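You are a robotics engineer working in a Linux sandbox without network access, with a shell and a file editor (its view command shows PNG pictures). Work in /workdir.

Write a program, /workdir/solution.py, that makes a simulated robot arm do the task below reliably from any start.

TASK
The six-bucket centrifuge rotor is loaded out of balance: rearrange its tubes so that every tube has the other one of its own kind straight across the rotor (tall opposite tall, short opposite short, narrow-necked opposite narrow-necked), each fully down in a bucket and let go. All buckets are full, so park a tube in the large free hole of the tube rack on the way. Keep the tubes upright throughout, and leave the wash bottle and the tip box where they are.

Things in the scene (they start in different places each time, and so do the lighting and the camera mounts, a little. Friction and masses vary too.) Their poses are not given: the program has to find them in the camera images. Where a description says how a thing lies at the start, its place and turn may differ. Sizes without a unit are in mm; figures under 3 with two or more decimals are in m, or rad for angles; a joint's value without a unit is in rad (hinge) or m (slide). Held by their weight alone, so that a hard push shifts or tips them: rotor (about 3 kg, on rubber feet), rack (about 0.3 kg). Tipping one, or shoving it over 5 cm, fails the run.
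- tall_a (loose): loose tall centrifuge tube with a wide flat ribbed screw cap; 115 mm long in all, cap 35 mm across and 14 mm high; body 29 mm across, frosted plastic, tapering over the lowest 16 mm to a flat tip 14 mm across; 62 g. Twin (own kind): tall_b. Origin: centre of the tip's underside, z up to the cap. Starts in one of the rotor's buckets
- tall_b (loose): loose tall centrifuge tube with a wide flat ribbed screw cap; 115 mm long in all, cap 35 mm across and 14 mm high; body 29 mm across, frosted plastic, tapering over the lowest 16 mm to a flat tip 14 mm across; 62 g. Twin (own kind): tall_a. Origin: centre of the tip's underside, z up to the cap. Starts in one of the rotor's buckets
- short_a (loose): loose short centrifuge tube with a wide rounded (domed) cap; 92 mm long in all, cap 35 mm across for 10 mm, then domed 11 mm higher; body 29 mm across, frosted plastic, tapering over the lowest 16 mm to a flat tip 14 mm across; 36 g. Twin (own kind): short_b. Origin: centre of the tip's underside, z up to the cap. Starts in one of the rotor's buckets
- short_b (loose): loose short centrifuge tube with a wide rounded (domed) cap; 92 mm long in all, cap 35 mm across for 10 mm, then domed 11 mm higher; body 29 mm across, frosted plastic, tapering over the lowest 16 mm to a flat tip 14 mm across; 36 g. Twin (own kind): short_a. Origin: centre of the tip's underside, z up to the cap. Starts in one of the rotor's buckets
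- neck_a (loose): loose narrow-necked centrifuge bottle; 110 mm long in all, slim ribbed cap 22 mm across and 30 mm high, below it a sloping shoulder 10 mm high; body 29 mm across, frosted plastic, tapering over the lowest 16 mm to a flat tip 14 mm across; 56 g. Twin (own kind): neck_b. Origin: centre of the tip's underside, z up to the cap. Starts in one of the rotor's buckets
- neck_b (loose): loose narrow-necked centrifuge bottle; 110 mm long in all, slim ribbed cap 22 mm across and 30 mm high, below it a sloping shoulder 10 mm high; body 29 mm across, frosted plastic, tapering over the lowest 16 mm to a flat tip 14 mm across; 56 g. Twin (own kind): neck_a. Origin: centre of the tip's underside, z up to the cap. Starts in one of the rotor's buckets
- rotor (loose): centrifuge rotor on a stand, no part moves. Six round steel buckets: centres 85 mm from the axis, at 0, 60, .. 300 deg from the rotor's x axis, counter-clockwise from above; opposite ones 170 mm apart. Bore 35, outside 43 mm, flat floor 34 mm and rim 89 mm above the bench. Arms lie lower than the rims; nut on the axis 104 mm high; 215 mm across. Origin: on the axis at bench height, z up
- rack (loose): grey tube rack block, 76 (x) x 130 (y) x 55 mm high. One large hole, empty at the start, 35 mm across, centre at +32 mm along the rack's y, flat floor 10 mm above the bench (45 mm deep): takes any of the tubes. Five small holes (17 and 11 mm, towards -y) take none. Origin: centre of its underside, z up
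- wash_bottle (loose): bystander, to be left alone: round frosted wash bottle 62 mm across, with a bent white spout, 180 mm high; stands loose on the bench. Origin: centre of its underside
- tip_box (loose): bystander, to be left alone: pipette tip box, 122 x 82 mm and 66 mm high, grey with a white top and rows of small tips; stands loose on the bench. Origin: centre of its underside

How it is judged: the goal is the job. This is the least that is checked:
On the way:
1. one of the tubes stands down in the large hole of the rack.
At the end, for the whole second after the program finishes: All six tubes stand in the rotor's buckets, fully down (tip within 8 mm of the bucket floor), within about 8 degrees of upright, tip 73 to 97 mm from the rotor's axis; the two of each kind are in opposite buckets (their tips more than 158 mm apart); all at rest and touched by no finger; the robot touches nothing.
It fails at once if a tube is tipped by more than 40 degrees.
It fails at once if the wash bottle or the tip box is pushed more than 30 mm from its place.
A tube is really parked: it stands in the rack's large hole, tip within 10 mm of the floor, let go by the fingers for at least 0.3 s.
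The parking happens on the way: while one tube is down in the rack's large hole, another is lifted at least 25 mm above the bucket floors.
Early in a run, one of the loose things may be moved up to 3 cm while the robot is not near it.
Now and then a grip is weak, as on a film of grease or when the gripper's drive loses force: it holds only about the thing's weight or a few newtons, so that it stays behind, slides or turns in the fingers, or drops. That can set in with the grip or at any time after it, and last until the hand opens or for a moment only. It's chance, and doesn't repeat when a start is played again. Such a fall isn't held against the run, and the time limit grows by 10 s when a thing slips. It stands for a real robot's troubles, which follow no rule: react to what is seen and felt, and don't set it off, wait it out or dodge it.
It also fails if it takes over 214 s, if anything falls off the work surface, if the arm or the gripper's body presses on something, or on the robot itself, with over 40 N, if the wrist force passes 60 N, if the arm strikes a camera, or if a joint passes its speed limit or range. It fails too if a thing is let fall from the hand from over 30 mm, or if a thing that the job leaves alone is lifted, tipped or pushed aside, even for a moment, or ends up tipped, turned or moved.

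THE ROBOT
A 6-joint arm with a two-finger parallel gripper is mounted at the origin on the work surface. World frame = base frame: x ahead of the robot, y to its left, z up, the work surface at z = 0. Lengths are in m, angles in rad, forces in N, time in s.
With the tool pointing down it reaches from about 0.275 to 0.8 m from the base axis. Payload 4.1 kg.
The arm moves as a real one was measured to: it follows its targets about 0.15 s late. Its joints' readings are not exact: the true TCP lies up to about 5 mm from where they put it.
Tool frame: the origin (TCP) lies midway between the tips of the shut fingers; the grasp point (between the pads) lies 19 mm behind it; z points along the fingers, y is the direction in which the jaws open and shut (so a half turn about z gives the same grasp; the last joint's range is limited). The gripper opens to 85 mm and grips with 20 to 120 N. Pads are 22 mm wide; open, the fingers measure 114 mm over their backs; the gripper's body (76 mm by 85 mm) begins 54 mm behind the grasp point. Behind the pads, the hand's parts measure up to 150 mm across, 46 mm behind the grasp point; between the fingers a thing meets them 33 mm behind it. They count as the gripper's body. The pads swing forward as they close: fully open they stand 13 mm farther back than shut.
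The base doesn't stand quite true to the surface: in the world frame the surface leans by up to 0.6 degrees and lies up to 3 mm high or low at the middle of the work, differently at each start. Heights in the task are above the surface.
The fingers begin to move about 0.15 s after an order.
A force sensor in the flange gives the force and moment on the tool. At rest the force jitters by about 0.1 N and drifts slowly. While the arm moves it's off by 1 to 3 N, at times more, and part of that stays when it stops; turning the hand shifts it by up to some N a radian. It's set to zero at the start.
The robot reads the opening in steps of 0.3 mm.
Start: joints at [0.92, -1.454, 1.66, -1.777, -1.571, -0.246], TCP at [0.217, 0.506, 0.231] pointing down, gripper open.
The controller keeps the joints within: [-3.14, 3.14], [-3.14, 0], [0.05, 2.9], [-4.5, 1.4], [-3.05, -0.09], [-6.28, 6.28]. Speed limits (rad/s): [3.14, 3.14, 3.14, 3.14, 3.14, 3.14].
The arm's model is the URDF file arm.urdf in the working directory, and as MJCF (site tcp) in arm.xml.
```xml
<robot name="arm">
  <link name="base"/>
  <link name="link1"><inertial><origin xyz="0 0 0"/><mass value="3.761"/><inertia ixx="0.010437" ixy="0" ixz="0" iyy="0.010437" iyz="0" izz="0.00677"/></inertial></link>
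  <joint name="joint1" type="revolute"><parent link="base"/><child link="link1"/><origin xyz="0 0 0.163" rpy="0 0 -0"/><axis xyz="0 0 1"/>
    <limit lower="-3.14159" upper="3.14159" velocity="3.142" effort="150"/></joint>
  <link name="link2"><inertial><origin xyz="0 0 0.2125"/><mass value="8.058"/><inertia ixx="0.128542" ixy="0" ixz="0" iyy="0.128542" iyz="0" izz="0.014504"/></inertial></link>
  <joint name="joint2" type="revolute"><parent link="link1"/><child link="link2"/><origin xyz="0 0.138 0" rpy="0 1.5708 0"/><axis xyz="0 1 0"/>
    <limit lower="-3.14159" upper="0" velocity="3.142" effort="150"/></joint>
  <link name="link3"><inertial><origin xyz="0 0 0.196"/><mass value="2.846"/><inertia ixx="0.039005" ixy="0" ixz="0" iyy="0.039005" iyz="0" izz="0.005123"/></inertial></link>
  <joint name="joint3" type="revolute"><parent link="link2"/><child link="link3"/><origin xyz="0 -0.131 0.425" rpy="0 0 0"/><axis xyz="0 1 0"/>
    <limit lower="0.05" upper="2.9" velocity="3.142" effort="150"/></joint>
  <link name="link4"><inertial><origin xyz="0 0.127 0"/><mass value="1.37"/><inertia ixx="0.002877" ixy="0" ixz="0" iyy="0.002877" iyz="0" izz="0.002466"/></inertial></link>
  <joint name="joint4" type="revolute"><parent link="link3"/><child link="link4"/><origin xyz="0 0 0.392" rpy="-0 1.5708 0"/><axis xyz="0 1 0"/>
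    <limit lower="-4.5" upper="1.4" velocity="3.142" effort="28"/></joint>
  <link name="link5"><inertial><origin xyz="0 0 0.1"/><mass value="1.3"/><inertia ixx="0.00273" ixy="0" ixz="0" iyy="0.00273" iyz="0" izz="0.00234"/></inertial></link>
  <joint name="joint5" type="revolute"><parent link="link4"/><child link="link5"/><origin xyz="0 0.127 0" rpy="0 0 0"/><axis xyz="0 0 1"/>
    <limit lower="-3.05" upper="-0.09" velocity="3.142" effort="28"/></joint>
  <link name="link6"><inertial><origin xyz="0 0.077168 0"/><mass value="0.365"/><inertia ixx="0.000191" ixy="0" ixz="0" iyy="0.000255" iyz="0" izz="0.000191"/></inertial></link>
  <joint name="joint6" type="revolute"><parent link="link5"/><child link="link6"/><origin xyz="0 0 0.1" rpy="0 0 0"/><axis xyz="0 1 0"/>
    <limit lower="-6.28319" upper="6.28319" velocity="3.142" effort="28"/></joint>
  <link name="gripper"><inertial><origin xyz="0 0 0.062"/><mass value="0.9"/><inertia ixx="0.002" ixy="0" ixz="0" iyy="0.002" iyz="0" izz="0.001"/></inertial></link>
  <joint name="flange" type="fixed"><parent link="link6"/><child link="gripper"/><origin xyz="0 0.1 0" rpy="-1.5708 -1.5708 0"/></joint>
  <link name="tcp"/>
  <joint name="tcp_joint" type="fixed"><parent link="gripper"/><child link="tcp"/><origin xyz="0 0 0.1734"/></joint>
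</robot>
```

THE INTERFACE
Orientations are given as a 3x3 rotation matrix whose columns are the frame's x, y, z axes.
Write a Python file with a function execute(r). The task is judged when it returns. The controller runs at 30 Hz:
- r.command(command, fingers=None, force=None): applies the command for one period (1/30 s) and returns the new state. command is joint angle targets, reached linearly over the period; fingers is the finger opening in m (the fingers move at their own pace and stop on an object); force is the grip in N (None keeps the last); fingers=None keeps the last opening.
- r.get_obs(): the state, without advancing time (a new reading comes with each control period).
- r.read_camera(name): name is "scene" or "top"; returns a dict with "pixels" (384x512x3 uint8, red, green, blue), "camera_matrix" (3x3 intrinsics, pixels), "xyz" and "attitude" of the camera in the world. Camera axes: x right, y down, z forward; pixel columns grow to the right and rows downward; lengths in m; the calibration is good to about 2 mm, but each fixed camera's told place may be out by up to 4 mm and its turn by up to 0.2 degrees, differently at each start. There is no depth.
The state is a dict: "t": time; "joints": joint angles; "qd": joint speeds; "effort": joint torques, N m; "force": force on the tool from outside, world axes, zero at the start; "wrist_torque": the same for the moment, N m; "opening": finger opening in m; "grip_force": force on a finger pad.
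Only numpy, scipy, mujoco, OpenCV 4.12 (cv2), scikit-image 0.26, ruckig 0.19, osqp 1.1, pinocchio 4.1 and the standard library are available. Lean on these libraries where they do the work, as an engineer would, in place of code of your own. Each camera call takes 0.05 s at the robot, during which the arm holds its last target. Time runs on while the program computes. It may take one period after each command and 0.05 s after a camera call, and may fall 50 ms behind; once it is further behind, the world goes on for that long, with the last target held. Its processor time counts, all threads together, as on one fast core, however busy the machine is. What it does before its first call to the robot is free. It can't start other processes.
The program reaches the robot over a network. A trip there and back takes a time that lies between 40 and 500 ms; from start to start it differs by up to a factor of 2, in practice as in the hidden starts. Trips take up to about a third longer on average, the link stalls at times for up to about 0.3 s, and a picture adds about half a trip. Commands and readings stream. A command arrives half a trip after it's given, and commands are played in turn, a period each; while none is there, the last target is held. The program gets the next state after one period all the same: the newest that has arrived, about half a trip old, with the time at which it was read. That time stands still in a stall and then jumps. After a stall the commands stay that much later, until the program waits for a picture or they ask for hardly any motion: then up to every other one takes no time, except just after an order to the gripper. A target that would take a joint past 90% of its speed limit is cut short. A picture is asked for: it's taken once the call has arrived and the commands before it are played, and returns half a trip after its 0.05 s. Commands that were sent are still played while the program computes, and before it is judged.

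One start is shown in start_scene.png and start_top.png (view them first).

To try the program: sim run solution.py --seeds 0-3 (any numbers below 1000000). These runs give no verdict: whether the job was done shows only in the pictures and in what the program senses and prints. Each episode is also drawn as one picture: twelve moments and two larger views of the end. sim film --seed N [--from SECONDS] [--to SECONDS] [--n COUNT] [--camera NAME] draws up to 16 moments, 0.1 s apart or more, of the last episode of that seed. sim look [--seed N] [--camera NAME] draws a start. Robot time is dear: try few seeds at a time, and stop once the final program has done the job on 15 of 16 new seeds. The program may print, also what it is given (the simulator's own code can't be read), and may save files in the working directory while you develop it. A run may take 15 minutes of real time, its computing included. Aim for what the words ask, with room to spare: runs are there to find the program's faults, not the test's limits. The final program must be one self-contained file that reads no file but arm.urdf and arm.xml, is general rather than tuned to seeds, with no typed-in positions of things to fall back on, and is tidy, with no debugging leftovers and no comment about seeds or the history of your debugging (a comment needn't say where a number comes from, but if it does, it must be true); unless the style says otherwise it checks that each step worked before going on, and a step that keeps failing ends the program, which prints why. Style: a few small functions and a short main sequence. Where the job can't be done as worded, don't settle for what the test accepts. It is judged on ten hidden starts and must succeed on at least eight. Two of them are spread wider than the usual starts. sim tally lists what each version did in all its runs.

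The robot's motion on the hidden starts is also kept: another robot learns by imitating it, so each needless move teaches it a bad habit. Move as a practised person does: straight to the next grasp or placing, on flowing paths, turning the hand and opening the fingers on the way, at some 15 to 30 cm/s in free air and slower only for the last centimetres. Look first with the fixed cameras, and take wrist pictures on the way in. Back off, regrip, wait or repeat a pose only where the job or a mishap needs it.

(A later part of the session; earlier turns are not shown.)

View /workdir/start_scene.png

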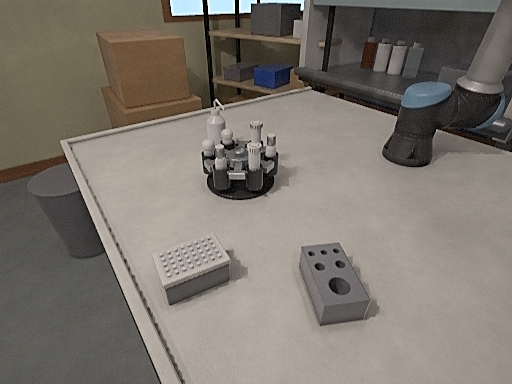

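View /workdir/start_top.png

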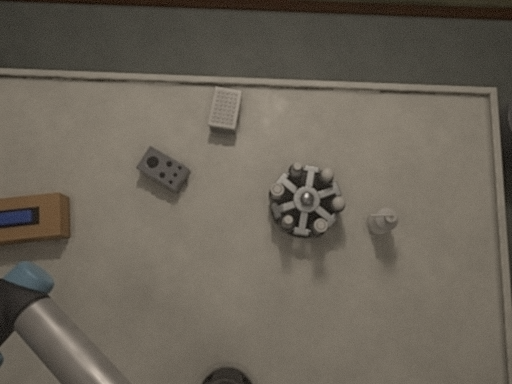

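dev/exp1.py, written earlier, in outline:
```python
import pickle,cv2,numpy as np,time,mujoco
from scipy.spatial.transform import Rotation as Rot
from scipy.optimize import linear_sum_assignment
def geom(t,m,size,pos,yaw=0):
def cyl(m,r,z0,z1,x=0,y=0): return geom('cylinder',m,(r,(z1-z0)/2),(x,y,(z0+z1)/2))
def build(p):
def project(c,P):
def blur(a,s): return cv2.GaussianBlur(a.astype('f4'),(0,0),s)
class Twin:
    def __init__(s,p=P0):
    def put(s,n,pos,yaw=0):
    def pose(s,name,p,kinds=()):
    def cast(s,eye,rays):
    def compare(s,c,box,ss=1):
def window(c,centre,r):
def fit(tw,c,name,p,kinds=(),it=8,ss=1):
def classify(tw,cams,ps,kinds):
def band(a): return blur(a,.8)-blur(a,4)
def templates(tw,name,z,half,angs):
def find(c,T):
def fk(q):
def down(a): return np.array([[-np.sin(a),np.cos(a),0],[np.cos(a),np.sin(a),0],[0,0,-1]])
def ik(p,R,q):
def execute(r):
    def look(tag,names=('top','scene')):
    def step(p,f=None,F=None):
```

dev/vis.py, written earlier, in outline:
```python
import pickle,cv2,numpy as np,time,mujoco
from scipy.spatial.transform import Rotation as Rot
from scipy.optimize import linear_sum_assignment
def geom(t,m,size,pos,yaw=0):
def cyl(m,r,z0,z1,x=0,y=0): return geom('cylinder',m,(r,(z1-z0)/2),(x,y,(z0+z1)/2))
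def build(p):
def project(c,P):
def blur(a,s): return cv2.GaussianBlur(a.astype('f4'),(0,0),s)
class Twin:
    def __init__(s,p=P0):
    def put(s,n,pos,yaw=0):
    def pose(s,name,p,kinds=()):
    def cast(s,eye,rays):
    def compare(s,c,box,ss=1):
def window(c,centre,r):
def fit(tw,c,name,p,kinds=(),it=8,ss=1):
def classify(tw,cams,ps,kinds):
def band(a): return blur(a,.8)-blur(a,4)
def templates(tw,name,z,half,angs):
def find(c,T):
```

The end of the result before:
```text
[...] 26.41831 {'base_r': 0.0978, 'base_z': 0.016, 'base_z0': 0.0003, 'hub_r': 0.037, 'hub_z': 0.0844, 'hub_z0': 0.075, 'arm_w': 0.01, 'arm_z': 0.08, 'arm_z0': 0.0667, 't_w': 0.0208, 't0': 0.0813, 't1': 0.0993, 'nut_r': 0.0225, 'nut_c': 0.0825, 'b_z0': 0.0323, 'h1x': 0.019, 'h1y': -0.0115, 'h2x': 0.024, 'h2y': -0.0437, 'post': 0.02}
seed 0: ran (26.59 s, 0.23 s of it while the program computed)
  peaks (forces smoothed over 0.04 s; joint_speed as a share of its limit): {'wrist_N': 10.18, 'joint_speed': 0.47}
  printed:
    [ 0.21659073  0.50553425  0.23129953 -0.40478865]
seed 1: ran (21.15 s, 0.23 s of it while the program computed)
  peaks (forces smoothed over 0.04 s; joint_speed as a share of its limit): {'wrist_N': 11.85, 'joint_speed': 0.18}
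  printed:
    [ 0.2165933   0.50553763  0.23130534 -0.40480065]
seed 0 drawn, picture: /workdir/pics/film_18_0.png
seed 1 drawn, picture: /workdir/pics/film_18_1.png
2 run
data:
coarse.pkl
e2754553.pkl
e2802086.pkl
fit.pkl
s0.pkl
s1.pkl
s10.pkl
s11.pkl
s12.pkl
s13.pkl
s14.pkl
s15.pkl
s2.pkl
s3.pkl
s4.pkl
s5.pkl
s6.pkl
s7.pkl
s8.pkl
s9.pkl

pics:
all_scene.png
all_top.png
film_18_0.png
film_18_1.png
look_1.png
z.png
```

```bash
cd /workdir; cat > dev/v1.py <<'E'
import sys;sys.path.insert(0,'dev')
from exp1 import *
np.set_printoptions(precision=2,suppress=True,linewidth=200)
ims=[]
for sid in(2802086,2754553):
    pics,L,k,i=pickle.load(open(f'data/e{sid}.pkl','rb'))
    for tag,cs,o,p in pics[1:]:
        for c in cs:
            b=window(c,p[:3]+[0,0,.04],.14);ims.append(cv2.resize(c['pixels'][b[1]:b[3],b[0]:b[2],::-1],(480,480),interpolation=cv2.INTER_CUBIC))
    j=np.argmax(L[:,3]<.1211)
    for n in range(j,j+280,5):l=L[n];print(n,l[0].round(2),(l[1:4]-L[j,1:4])*1e3,(l[5:8]-L[j,1:4])*1e3,l[8:11],l[11:14],(l[14]*1e3).round(1),l[15].round(1))
ims+=[ims[0]*0]*3
cv2.imwrite('pics/z.png',(255*(np.vstack([np.hstack(ims[i*4:i*4+4]) for i in range(4)])/255)**.7).astype('u1'))
E
python dev/v1.py
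```

View /workdir/pics/z.png

View /workdir/pics/film_18_1.png

```text
262 12.29 [0. 0. 0.] [ 0.23 -0.06 50.73] [ 2.49 -0.27  0.16] [-0.04 -0.07 -0.02] 60.1 0.0
267 12.47 [0. 0. 0.] [ 0.2  -0.06 27.25] [2.17 0.56 0.46] [-0.03 -0.11 -0.03] 60.1 0.0
272 12.61 [0. 0. 0.] [ 0.02 -0.01  9.74] [ 2.41  0.24 -0.44] [-0.05 -0.11 -0.02] 60.1 0.0
277 12.78 [0. 0. 0.] [-0.07  0.01  1.13] [ 2.74 -0.27  0.04] [-0.03 -0.11 -0.02] 60.1 0.0
282 12.96 [0. 0. 0.] [-0.01 -0.    0.11] [ 3.34 -0.96  0.3 ] [-0.05 -0.12 -0.02] 57.5 0.0
287 13.11 [0. 0. 0.] [ 0.   -0.    0.02] [ 3.69 -1.11  0.31] [-0.11 -0.17 -0.03] 35.5 0.0
292 13.28 [0. 0. 0.] [ 0.07 -0.02  0.09] [ 3.08 -1.21  1.69] [-0.04 -0.1  -0.02] 34.4 19.8
297 13.46 [0. 0. 0.] [ 0.07 -0.02  0.09] [ 3.09 -1.01  1.51] [-0.03 -0.09 -0.03] 34.4 19.8
302 13.62 [0. 0. 0.] [ 0.07 -0.02  0.09] [ 3.17 -0.98  1.68] [-0.04 -0.1  -0.02] 34.4 19.8
307 13.78 [0. 0. 0.] [ 0.07 -0.02  0.09] [ 3.03 -1.03  1.62] [-0.03 -0.09 -0.02] 34.4 19.8
312 13.96 [0. 0. 0.] [ 0.07 -0.02  0.09] [ 2.88 -1.04  1.89] [-0.05 -0.08 -0.02] 34.4 19.8
317 14.6 [0.   0.   2.46] [ 0.07 -0.02  0.09] [ 3.16 -0.81  1.77] [-0.05 -0.11 -0.03] 34.4 19.8
322 14.79 [0.   0.   9.07] [ 0.07 -0.02  0.09] [ 3.02 -1.13  1.59] [-0.04 -0.1  -0.02] 34.4 19.8
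327 14.94 [ 0.    0.   13.82] [-0.06  0.01  0.44] [ 2.88 -1.33 -0.78] [-0.06 -0.09 -0.02] 34.4 20.0
332 15.11 [ 0.  0. 14.] [-0.07  0.02  4.52] [ 2.21 -0.67 -0.34] [-0.07 -0.09 -0.02] 34.4 20.0
337 15.28 [ 0.  0. 14.] [ 0.   -0.   10.83] [ 2.87 -1.03 -0.91] [-0.08 -0.1  -0.02] 34.4 20.0
342 15.44 [ 0.  0. 14.] [ 0.01 -0.   13.51] [ 2.48 -1.34 -1.22] [-0.08 -0.08 -0.02] 34.4 20.0
347 15.59 [ 0.74  0.74 14.  ] [-0.   0.  13.9] [ 2.29 -1.54 -1.26] [-0.07 -0.09 -0.02] 34.4 20.0
352 15.78 [ 2.75  2.75 14.  ] [-0.03  0.01 13.95] [ 2.84 -1.29 -1.48] [-0.08 -0.11 -0.01] 34.4 20.0
357 15.91 [ 4.19  4.19 14.  ] [ 0.02  0.11 13.95] [ 2.52 -0.91 -1.59] [-0.06 -0.1  -0.02] 34.4 20.0
362 16.12 [ 4.24  4.24 14.  ] [ 1.28  1.32 13.96] [ 2.62 -0.97 -1.03] [-0.06 -0.09 -0.02] 34.4 20.0
367 16.29 [ 4.2  4.2 14. ] [ 3.14  3.14 13.96] [ 1.66 -2.31 -0.4 ] [-0.36  0.16 -0.02] 34.4 20.0
372 16.4 [ 2.81  2.81 14.  ] [ 3.83  3.81 13.94] [ 0.43 -2.82 -0.15] [-0.5   0.27 -0.01] 34.4 20.0
377 16.6 [ 0.28  0.28 14.  ] [ 4.1   4.06 13.95] [ 1.05 -2.66 -0.09] [-0.52  0.34  0.  ] 34.4 20.0
382 16.77 [-2.36 -2.36 14.  ] [ 3.89  3.83 13.94] [ 1.34 -2.37 -0.79] [-0.53  0.21 -0.01] 34.4 20.0
387 16.95 [-4.06 -4.06 14.  ] [ 2.38  2.41 13.92] [ 2.64 -2.21 -1.37] [-0.2  -0.01 -0.02] 34.4 20.0
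392 17.12 [-4.24 -4.24 14.  ] [-0.02  0.01 13.95] [ 3.02 -0.5   0.21] [-0.04 -0.11 -0.02] 34.4 20.0
397 17.29 [-4.24 -4.24 14.  ] [-2.57 -2.53 13.97] [ 3.09 -0.8  -0.91] [ 0.08 -0.2  -0.01] 34.4 20.0
402 17.46 [-3.14 -3.14 14.  ] [-3.86 -3.83 14.03] [ 3.71 -0.4  -0.74] [ 0.29 -0.43 -0.03] 34.4 20.0
407 17.62 [-1.1 -1.1 14. ] [-4.09 -4.07 14.05] [ 3.83 -0.49 -1.1 ] [ 0.33 -0.48 -0.01] 34.4 20.0
412 17.77 [ 0.  0. 14.] [-3.89 -3.83 14.04] [ 3.41 -0.24 -1.34] [ 0.31 -0.39 -0.03] 34.4 20.0
417 17.96 [ 0.  0. 14.] [-2.39 -2.32 13.97] [ 2.66 -0.6  -0.79] [ 0.04 -0.15 -0.02] 34.4 20.0
422 18.11 [ 0.21 -0.21 14.  ] [-0.84 -0.8  13.95] [ 2.88 -0.96 -0.67] [-0.05 -0.11 -0.02] 34.4 20.0
427 18.28 [ 1.91 -1.91 14.  ] [-0.13 -0.08 13.95] [ 2.99 -1.22 -1.17] [-0.07 -0.1  -0.  ] 34.4 20.0
432 18.43 [ 3.8 -3.8 14. ] [-0.05  0.   13.95] [ 2.59 -1.48 -0.89] [-0.07 -0.08 -0.02] 34.4 20.0
437 18.62 [ 4.24 -4.24 14.  ] [ 0.65 -0.67 13.96] [ 2.3  -0.95 -0.89] [-0.05 -0.09 -0.01] 34.4 20.0
442 18.77 [ 4.24 -4.24 14.  ] [ 2.19 -2.21 13.96] [ 1.26 -0.13 -0.76] [ 0.24  0.19 -0.02] 34.4 20.0
447 18.95 [ 3.56 -3.56 14.  ] [ 3.28 -3.21 13.6 ] [-3.37  5.26  1.16] [ 1.97  1.91 -0.01] 34.4 20.4
452 19.12 [ 1.36 -1.36 14.  ] [ 3.52 -3.43 13.54] [-3.42  5.29  1.38] [ 2.03  1.98 -0.02] 34.4 20.4
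457 19.24 [-1.36  1.36 14.  ] [ 3.5  -3.37 13.55] [-3.37  5.1   0.82] [ 1.9   1.85 -0.01] 34.4 20.4
462 19.45 [-3.56  3.56 14.  ] [ 2.42 -2.42 13.74] [ 2.23 -0.46 -1.27] [0.15 0.04 0.  ] 34.4 20.3
467 19.6 [-4.24  4.24 14.  ] [ 0.5  -0.52 13.95] [ 3.81 -0.37 -1.03] [-0.03 -0.11 -0.03] 34.4 20.3
472 19.79 [-4.24  4.24 14.  ] [-2.07  2.04 14.16] [ 6.85 -5.05 -1.44] [-1.4  -1.45 -0.04] 34.4 20.6
477 19.96 [-3.8  3.8 14. ] [-3.06  3.04 14.53] [ 9.73 -7.95 -0.16] [-2.25 -2.28 -0.04] 34.4 21.0
482 20.12 [-1.91  1.91 14.  ] [-3.36  3.34 14.62] [ 9.93 -7.86  0.29] [-2.29 -2.33 -0.05] 34.4 21.2
487 20.28 [-0.21  0.21 14.  ] [-3.35  3.29 14.62] [ 9.63 -7.87  0.4 ] [-2.23 -2.27 -0.04] 34.4 21.2
492 20.45 [ 0.  0. 14.] [-2.63  2.61 14.46] [ 6.36 -4.3   0.58] [-1.15 -1.15 -0.04] 34.4 20.8
497 20.62 [ 0.  0. 14.] [-1.38  1.34 13.98] [ 3.58 -0.73 -1.08] [-0.04 -0.12 -0.03] 34.4 20.7
502 20.78 [ 0.    0.   22.71] [-0.26  0.23 13.95] [ 2.78 -0.73 -0.67] [-0.02 -0.11 -0.02] 34.4 20.7
507 20.95 [ 0.    0.   44.63] [-0.06  0.03 13.95] [ 2.86 -0.48 -0.62] [-0.03 -0.09 -0.01] 34.4 20.7
512 21.12 [ 0.    0.   73.48] [-0.14  0.04 16.16] [ 3.09 -0.49 -1.65] [-0.04 -0.08 -0.02] 34.4 20.7
517 21.28 [  0.     0.   102.95] [-0.1   0.02 28.28] [ 2.89  0.07 -1.34] [-0.04 -0.1  -0.02] 34.4 20.7
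522 21.45 [  0.     0.   126.76] [ 0.11 -0.04 53.05] [ 1.92 -0.84 -1.65] [-0.04 -0.06 -0.02] 34.4 20.7
527 21.61 [  0.     0.   138.62] [ 0.23 -0.07 79.6 ] [ 2.5  -0.1  -1.58] [-0.06 -0.1  -0.01] 34.4 20.7
532 21.79 [  0.   0. 139.] [  0.27  -0.08 109.8 ] [2.62 0.59 0.06] [-0.02 -0.09 -0.03] 34.4 20.7
537 21.94 [  3.75   2.93 139.  ] [  0.22  -0.06 128.58] [3.21 0.22 0.57] [-0.04 -0.08 -0.02] 34.4 20.7
84 5.62 [0. 0. 0.] [ 0.1   0.03 62.71] [-2.93  0.07  0.66] [-0.02 -0.    0.02] 60.1 0.0
89 5.8 [0. 0. 0.] [ 0.2   0.07 48.89] [-1.31 -0.81  0.27] [ 0.    0.01 -0.01] 60.1 0.0
94 5.98 [0. 0. 0.] [ 0.15  0.04 24.93] [-3.87 -1.03 -0.28] [-0.01  0.01  0.02] 60.1 0.0
99 6.12 [0. 0. 0.] [-0.05 -0.02  7.49] [-1.74  0.12 -0.89] [-0.01  0.02  0.02] 60.1 0.0
104 6.27 [0. 0. 0.] [-0.08 -0.03  1.21] [-2.56 -0.12  0.22] [-0.01 -0.    0.02] 60.1 0.0
109 6.46 [0. 0. 0.] [-0.01 -0.    0.09] [-2.8  -0.13 -0.01] [-0.01  0.    0.01] 56.4 0.0
114 6.62 [0. 0. 0.] [ 0.06 -0.01  0.07] [-1.97 -0.42  1.99] [-0.11 -0.07  0.02] 34.4 19.8
119 6.79 [0. 0. 0.] [ 0.08 -0.01  0.12] [-1.79 -0.29  1.32] [-0.05 -0.06  0.01] 34.4 19.8
124 6.98 [0. 0. 0.] [ 0.09 -0.01  0.12] [-2.27 -0.35  1.34] [-0.07 -0.02  0.  ] 34.4 19.8
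129 7.13 [0. 0. 0.] [ 0.09 -0.01  0.12] [-2.08 -0.25  1.47] [-0.06 -0.05  0.02] 34.4 19.8
134 7.29 [0. 0. 0.] [ 0.09 -0.01  0.12] [-1.98 -0.39  1.44] [-0.07 -0.04  0.01] 34.4 19.8
139 8.22 [0.   0.   2.46] [ 0.09 -0.01  0.12] [-2.23 -0.5   1.62] [-0.05 -0.05  0.02] 34.4 19.8
144 8.41 [0.   0.   9.07] [ 0.09 -0.01  0.12] [-2.12 -0.17  1.39] [-0.05 -0.05  0.  ] 34.4 19.8
149 8.57 [ 0.    0.   13.82] [ 0.09 -0.01  0.11] [-2.21 -0.34  1.38] [-0.05 -0.04  0.01] 34.4 19.8
154 8.72 [ 0.  0. 14.] [-0.06 -0.03  0.62] [-2.01 -0.23 -0.86] [-0.03 -0.    0.03] 34.4 20.0
159 8.9 [ 0.  0. 14.] [-0.06 -0.02  5.38] [-2.45 -0.81 -0.96] [-0.    0.    0.01] 34.4 20.0
164 9.07 [ 0.  0. 14.] [ 0.01  0.   11.31] [-1.39 -0.59 -0.88] [-0.01  0.01 -0.01] 34.4 20.0
169 9.23 [ 0.74  0.74 14.  ] [-0.    0.   13.64] [-1.37 -0.76 -0.29] [-0.01  0.01  0.  ] 34.4 20.0
174 9.41 [ 2.75  2.75 14.  ] [-0.03 -0.01 13.91] [-1.63 -0.5  -0.43] [-0.02  0.01 -0.  ] 34.4 20.0
179 9.55 [ 4.19  4.19 14.  ] [-0.03 -0.01 13.93] [-1.51 -0.59 -0.68] [0.   0.03 0.01] 34.4 20.0
184 9.74 [ 4.24  4.24 14.  ] [ 0.15  0.24 13.94] [-1.58 -0.76  0.02] [-0.01  0.    0.01] 34.4 20.0
189 9.91 [ 4.2  4.2 14. ] [ 1.54  1.56 13.95] [-2.63 -1.   -0.82] [-0.08  0.03  0.  ] 34.4 20.0
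194 10.07 [ 2.92  2.92 14.  ] [ 3.26  3.16 13.92] [-2.   -2.06 -0.51] [-0.43  0.13  0.  ] 34.4 20.0
199 10.22 [ 0.53  0.53 14.  ] [ 4.06  3.9  13.91] [-2.04 -2.86 -0.01] [-0.55  0.17  0.01] 34.4 20.1
204 10.41 [-2.04 -2.04 14.  ] [ 4.18  4.02 13.91] [-2.18 -2.72  0.14] [-0.56  0.21  0.01] 34.4 20.1
209 10.57 [-3.88 -3.88 14.  ] [ 3.85  3.63 13.9 ] [-1.74 -2.41 -0.93] [-0.55  0.06  0.01] 34.4 20.1
214 10.68 [-4.24 -4.24 14.  ] [ 2.94  2.79 13.87] [-1.59 -2.1  -0.98] [-0.37 -0.    0.  ] 34.4 20.0
219 10.91 [-4.24 -4.24 14.  ] [-0.27 -0.25 13.93] [-0.71 -0.09 -0.41] [-0.01  0.01  0.  ] 34.4 20.0
224 11.07 [-3.5 -3.5 14. ] [-2.43 -2.48 13.99] [-0.43  0.14 -0.44] [ 0.03 -0.28  0.  ] 34.4 20.1
229 11.24 [-1.49 -1.49 14.  ] [-3.77 -3.91 14.1 ] [ 0.25  0.12 -0.69] [ 0.16 -0.52 -0.01] 34.4 20.1
234 11.38 [-0.05 -0.05 14.  ] [-4.   -4.16 14.12] [ 0.85 -0.09 -0.45] [ 0.19 -0.58 -0.  ] 34.4 20.1
239 11.54 [ 0.  0. 14.] [-4.   -4.11 14.11] [ 0.34 -0.12 -0.48] [ 0.18 -0.55 -0.  ] 34.4 20.1
244 11.69 [ 0.05 -0.05 14.  ] [-3.24 -3.32 14.05] [-0.52 -0.77 -1.61] [ 0.07 -0.38 -0.01] 34.4 20.1
249 11.86 [ 1.49 -1.49 14.  ] [-1.52 -1.56 13.97] [-1.91 -1.35 -0.56] [-0.04 -0.05 -0.01] 34.4 20.0
254 12.08 [ 3.5 -3.5 14. ] [-0.18 -0.15 13.93] [-1.49 -1.32 -0.94] [-0.02  0.   -0.02] 34.4 20.0
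259 12.23 [ 4.24 -4.24 14.  ] [-0.04 -0.04 13.93] [-1.76 -1.28 -0.66] [-0.    0.01 -0.02] 34.4 20.0
264 12.39 [ 4.24 -4.24 14.  ] [ 0.54 -0.59 13.94] [-1.4  -1.61 -0.75] [-0.01  0.01 -0.  ] 34.4 20.0
269 12.56 [ 3.88 -3.88 14.  ] [ 1.94 -1.98 13.94] [-1.61 -0.76  0.17] [ 0.   -0.    0.02] 34.4 20.0
274 12.74 [ 2.04 -2.04 14.  ] [ 3.4  -3.38 13.88] [-5.72  2.79  1.64] [1.07 1.1  0.02] 34.4 19.9
279 12.91 [-0.53  0.53 14.  ] [ 3.67 -3.59 13.87] [-6.47  4.04  1.4 ] [1.37 1.4  0.01] 34.4 20.0
284 13.05 [-2.92  2.92 14.  ] [ 3.62 -3.52 13.88] [-6.46  3.82  1.55] [1.31 1.35 0.01] 34.4 20.0
289 13.23 [-4.2  4.2 14. ] [ 2.76 -2.81 13.83] [-2.81  0.58 -0.33] [0.31 0.32 0.  ] 34.4 20.2
294 13.41 [-4.24  4.24 14.  ] [ 0.74 -0.78 13.93] [-1.65 -1.09 -0.43] [ 0. -0. -0.] 34.4 20.3
299 13.58 [-4.19  4.19 14.  ] [-1.39  1.35 14.06] [ 2.78 -4.88 -0.59] [-1.35 -1.36  0.  ] 34.4 21.1
304 13.73 [-2.75  2.75 14.  ] [-2.54  2.53 14.33] [ 6.37 -7.94 -0.25] [-2.46 -2.46  0.04] 34.4 22.6
309 13.87 [-0.74  0.74 14.  ] [-2.99  3.01 14.45] [ 7.29 -8.17 -0.25] [-2.6  -2.59  0.02] 34.4 23.3
314 14.03 [ 0.  0. 14.] [-3.06  3.06 14.45] [ 7.27 -8.32 -0.33] [-2.67 -2.64  0.02] 34.4 23.3
319 14.22 [ 0.  0. 14.] [-2.62  2.61 14.39] [ 5.4  -6.58  0.2 ] [-2.07 -2.07  0.01] 34.4 22.7
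324 14.4 [ 0.    0.   17.29] [-1.42  1.42 14.18] [-0.55 -1.75 -0.06] [-0.49 -0.48  0.02] 34.4 21.3
329 14.58 [ 0.    0.   34.68] [-0.36  0.3  13.93] [-1.97  0.16 -1.09] [-0.03  0.02  0.02] 34.4 21.0
334 14.75 [ 0.    0.   61.51] [-0.07  0.02 13.93] [-1.66 -0.15 -1.02] [-0.01  0.01  0.03] 34.4 21.0
339 14.87 [ 0.    0.   91.49] [-0.1  -0.02 14.19] [-2.04  0.02 -1.29] [-0.01  0.01  0.02] 34.4 21.0
344 15.06 [  0.     0.   118.32] [-0.13 -0.04 23.86] [-1.56  0.1  -1.38] [-0.02  0.02  0.02] 34.4 21.0
349 15.19 [  0.     0.   135.71] [-0.01 -0.01 40.06] [-1.93 -0.93 -2.77] [0.   0.01 0.01] 34.4 21.0
354 15.41 [  0.   0. 139.] [ 0.19  0.06 76.07] [-0.76 -0.51 -0.12] [-0.02  0.02  0.01] 34.4 21.0
359 15.53 [  0.11  -0.36 139.  ] [ 0.24  0.08 97.81] [-2.19  0.36 -0.85] [-0.02  0.02  0.01] 34.4 21.0
```

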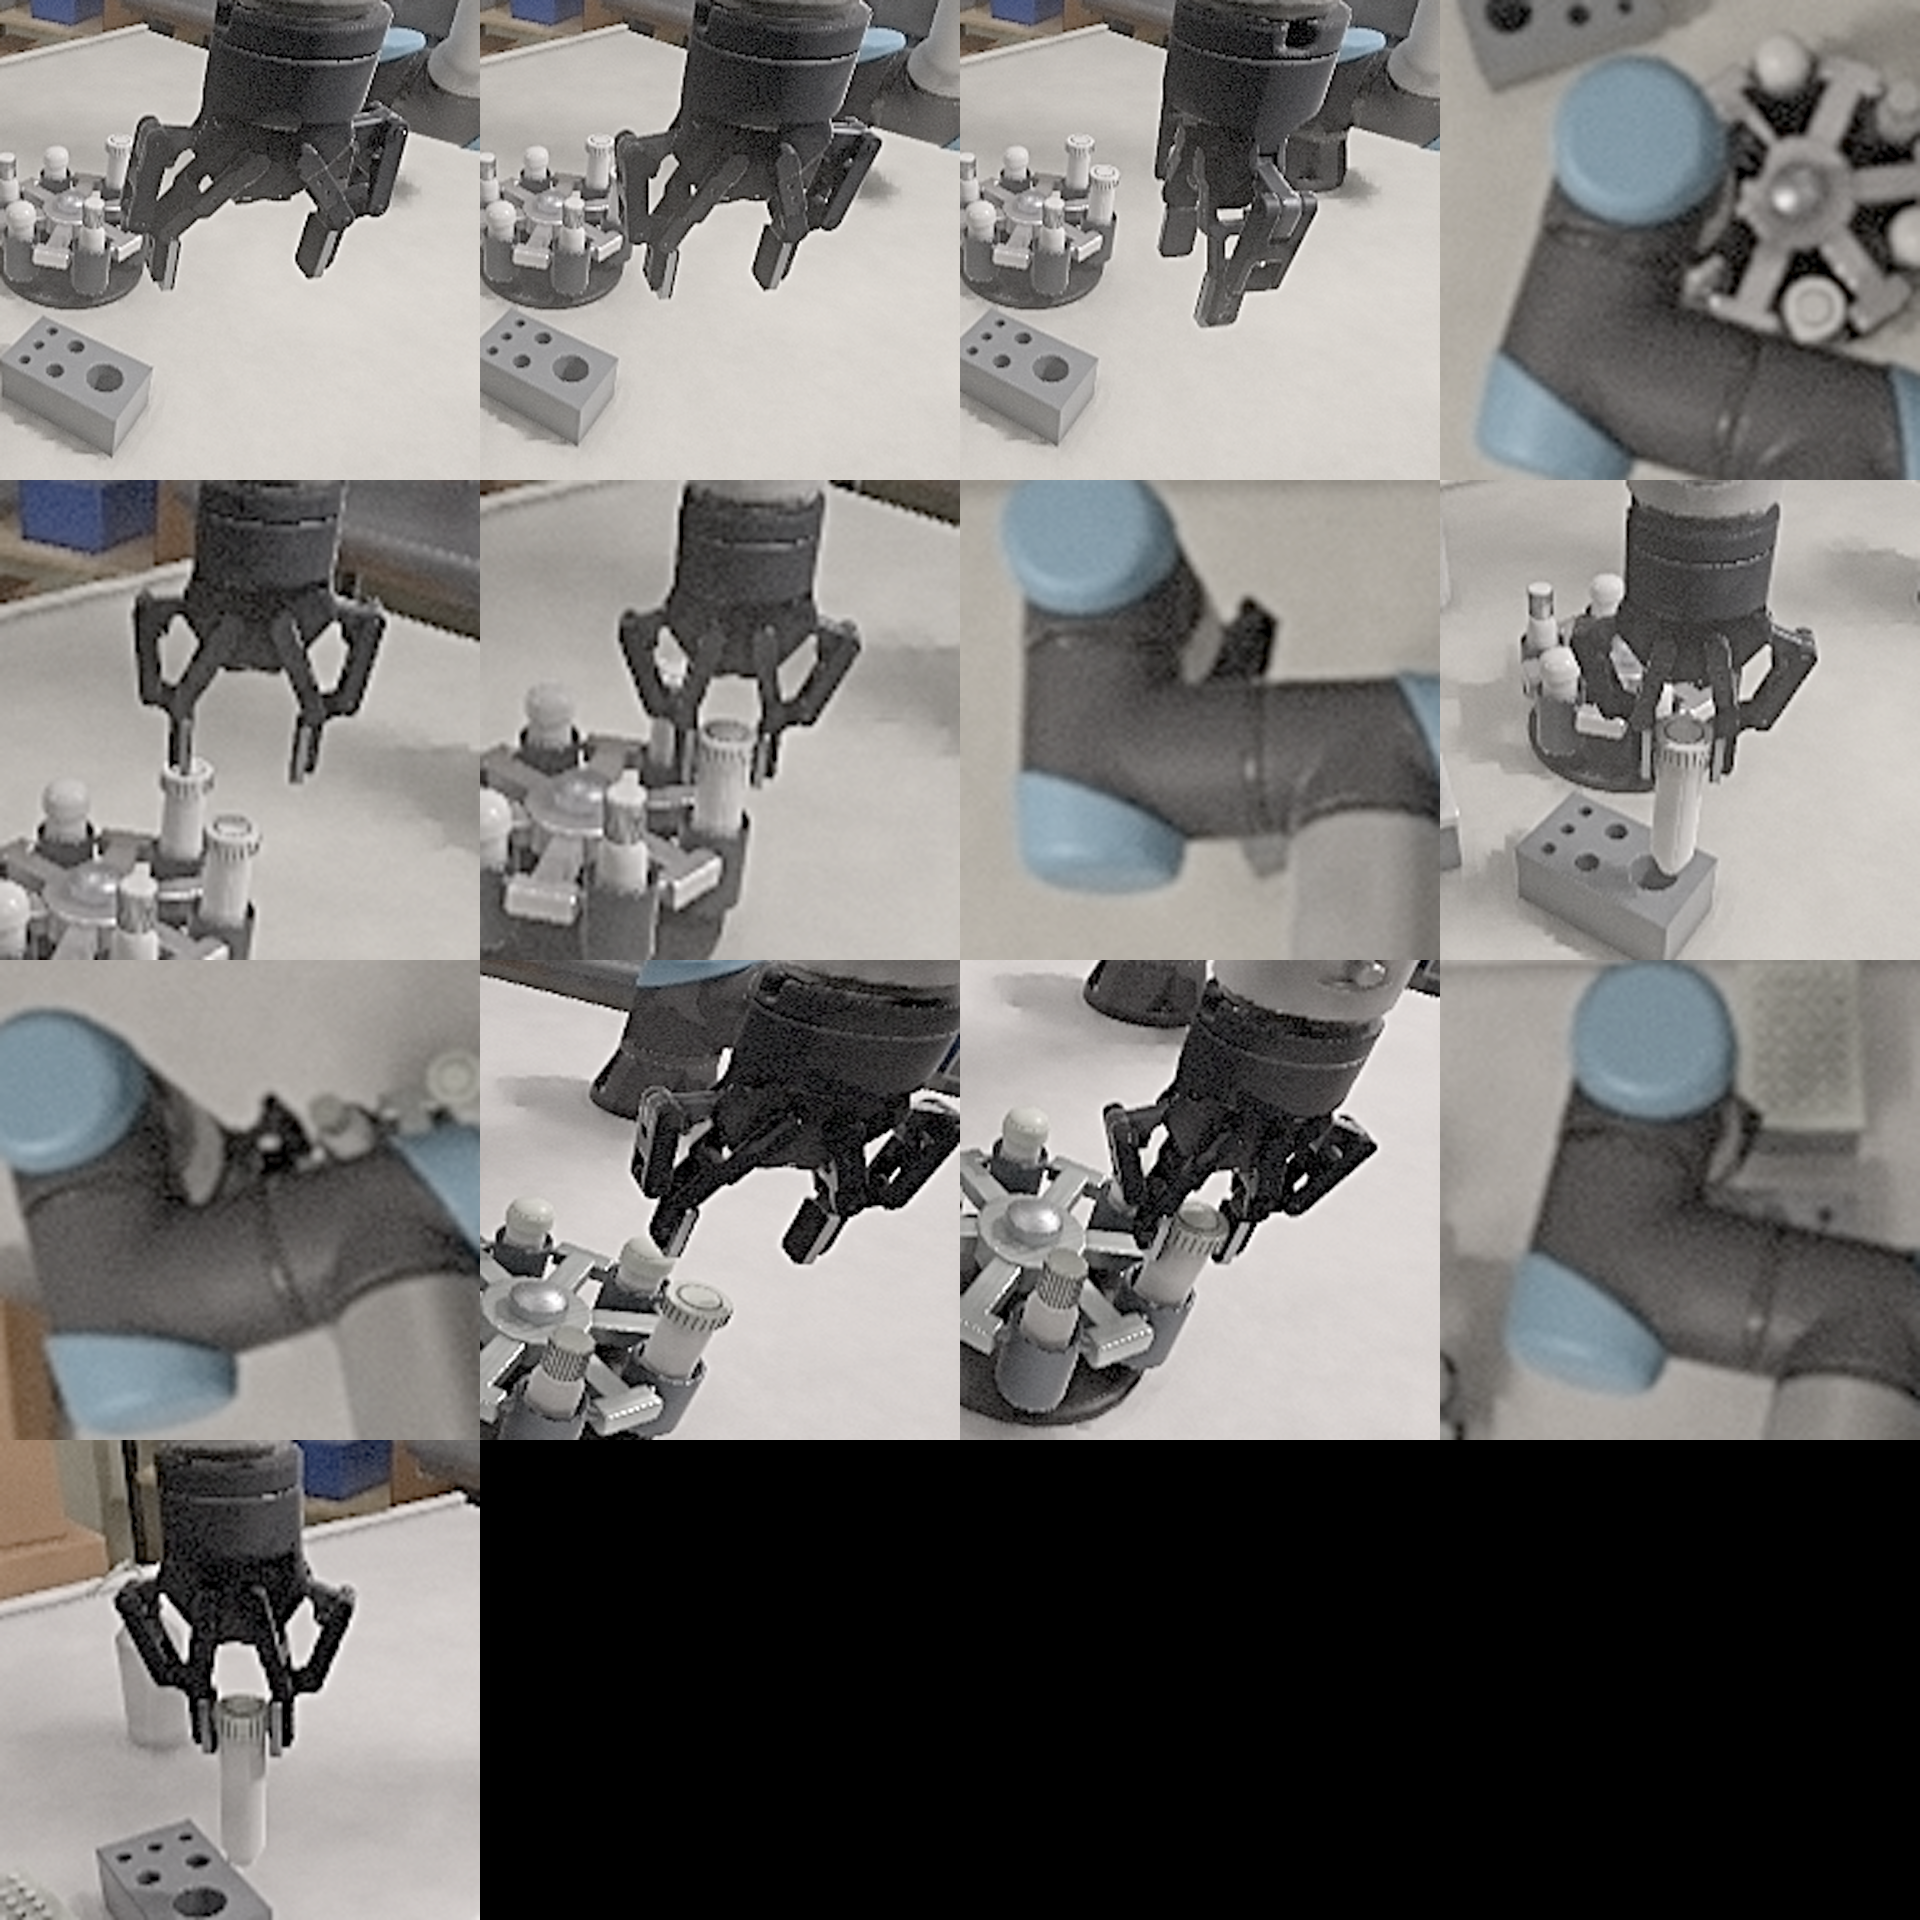

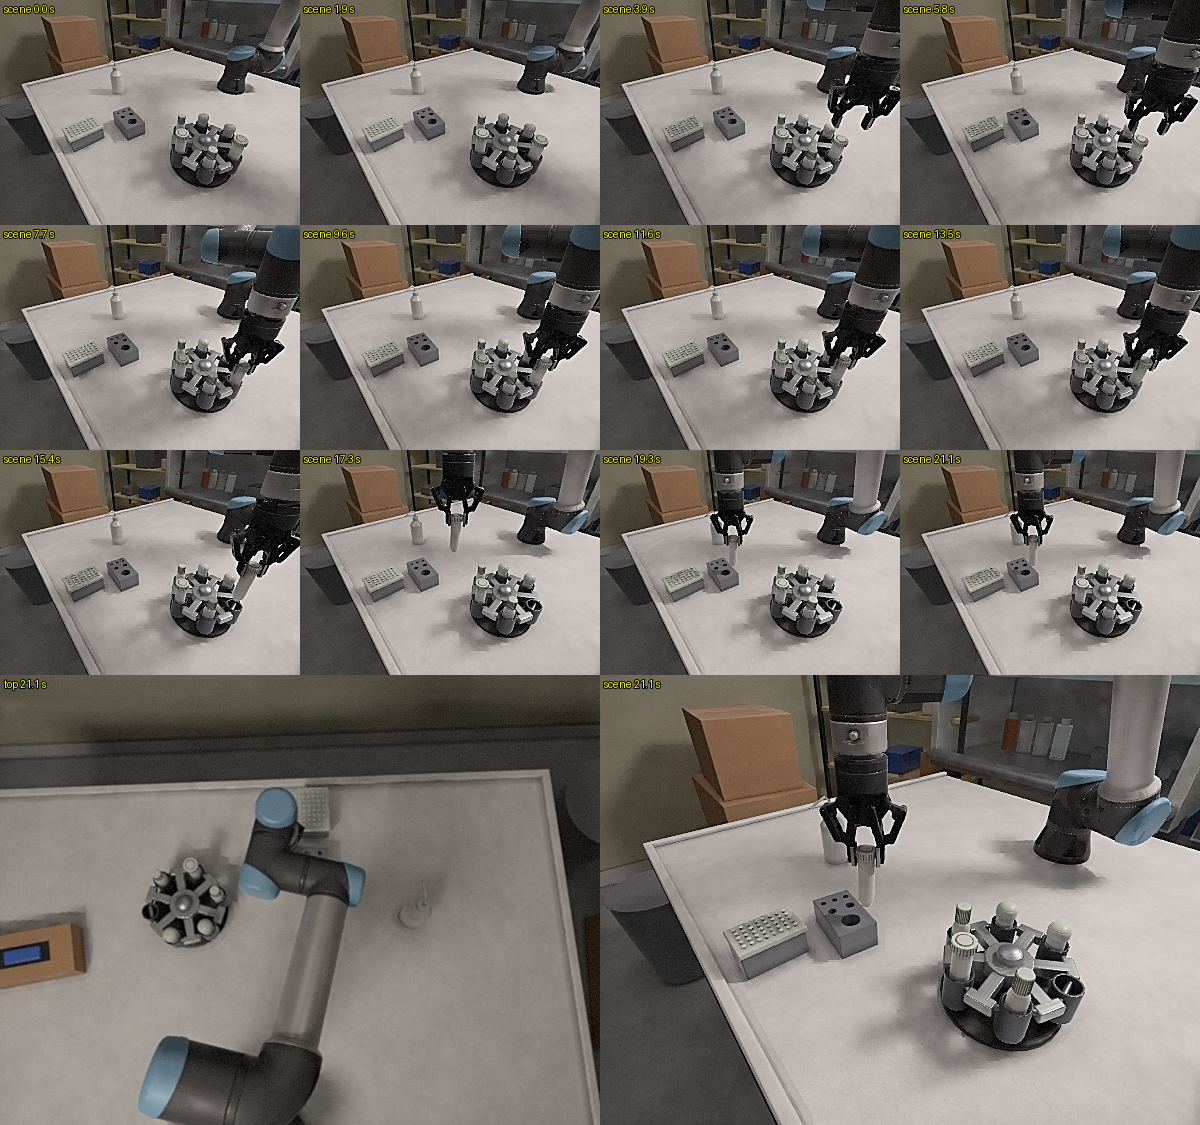

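```bash
cd /workdir; cat > dev/v2.py <<'E'
import sys;sys.path.insert(0,'dev')
from vis import *
np.set_printoptions(precision=4,suppress=True,linewidth=200)
tw=Twin();F=pickle.load(open('data/fit.pkl','rb'))
for s,sid in enumerate((2802086,2754553)):
    pics=pickle.load(open(f'data/e{sid}.pkl','rb'))[0]
    for tag,cs,o,p in pics: print(s,tag,o['t'],fit(tw,cs[-1],'rack',F[s]['rack'][1],it=40)[0])
top={0:(384,190),9:(395,212),11:(380,214),15:(384,190),14:(388,184),7:(374,204)};sc={0:(190,126),9:(208,126),11:(201,126),15:(185,126),14:(187,124),7:(201,132)}
r=[[],[]]
for s in top:
    for i,(c,(x,y)) in enumerate(zip(load(s),(top[s],sc[s]))): r[i].append(cv2.resize(c['grey'][y-36:y+36,x-36:x+36]*(1.6,1.1)[i],(320,320),interpolation=cv2.INTER_CUBIC))
cv2.imwrite('pics/z.png',np.vstack([np.hstack(x) for x in r]).clip(0,255).astype('u1'))
E
python dev/v2.py
```

View /workdir/pics/z.png

```text
0 start 0.8583 [0.6542 0.1047 0.3239]
0 cal 4.275 [0.6543 0.1046 0.3208]
0 cal 5.8167 [0.6571 0.0875 0.3199]
0 cal 8.0583 [0.6571 0.0876 0.32  ]
0 hover 11.6583 [0.6572 0.0877 0.3221]
0 grip 14.4833 [0.6571 0.0877 0.321 ]
0 rack 25.1583 [0.6588 0.0884 0.3089]
1 start 1.0833 [ 0.6498 -0.0785  6.1448]
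1 hover 5.0083 [ 0.6732 -0.0887  6.1453]
1 grip 8.1083 [ 0.6733 -0.0888  6.1452]
1 rack 19.6417 [ 0.673  -0.0887  6.1423]
```

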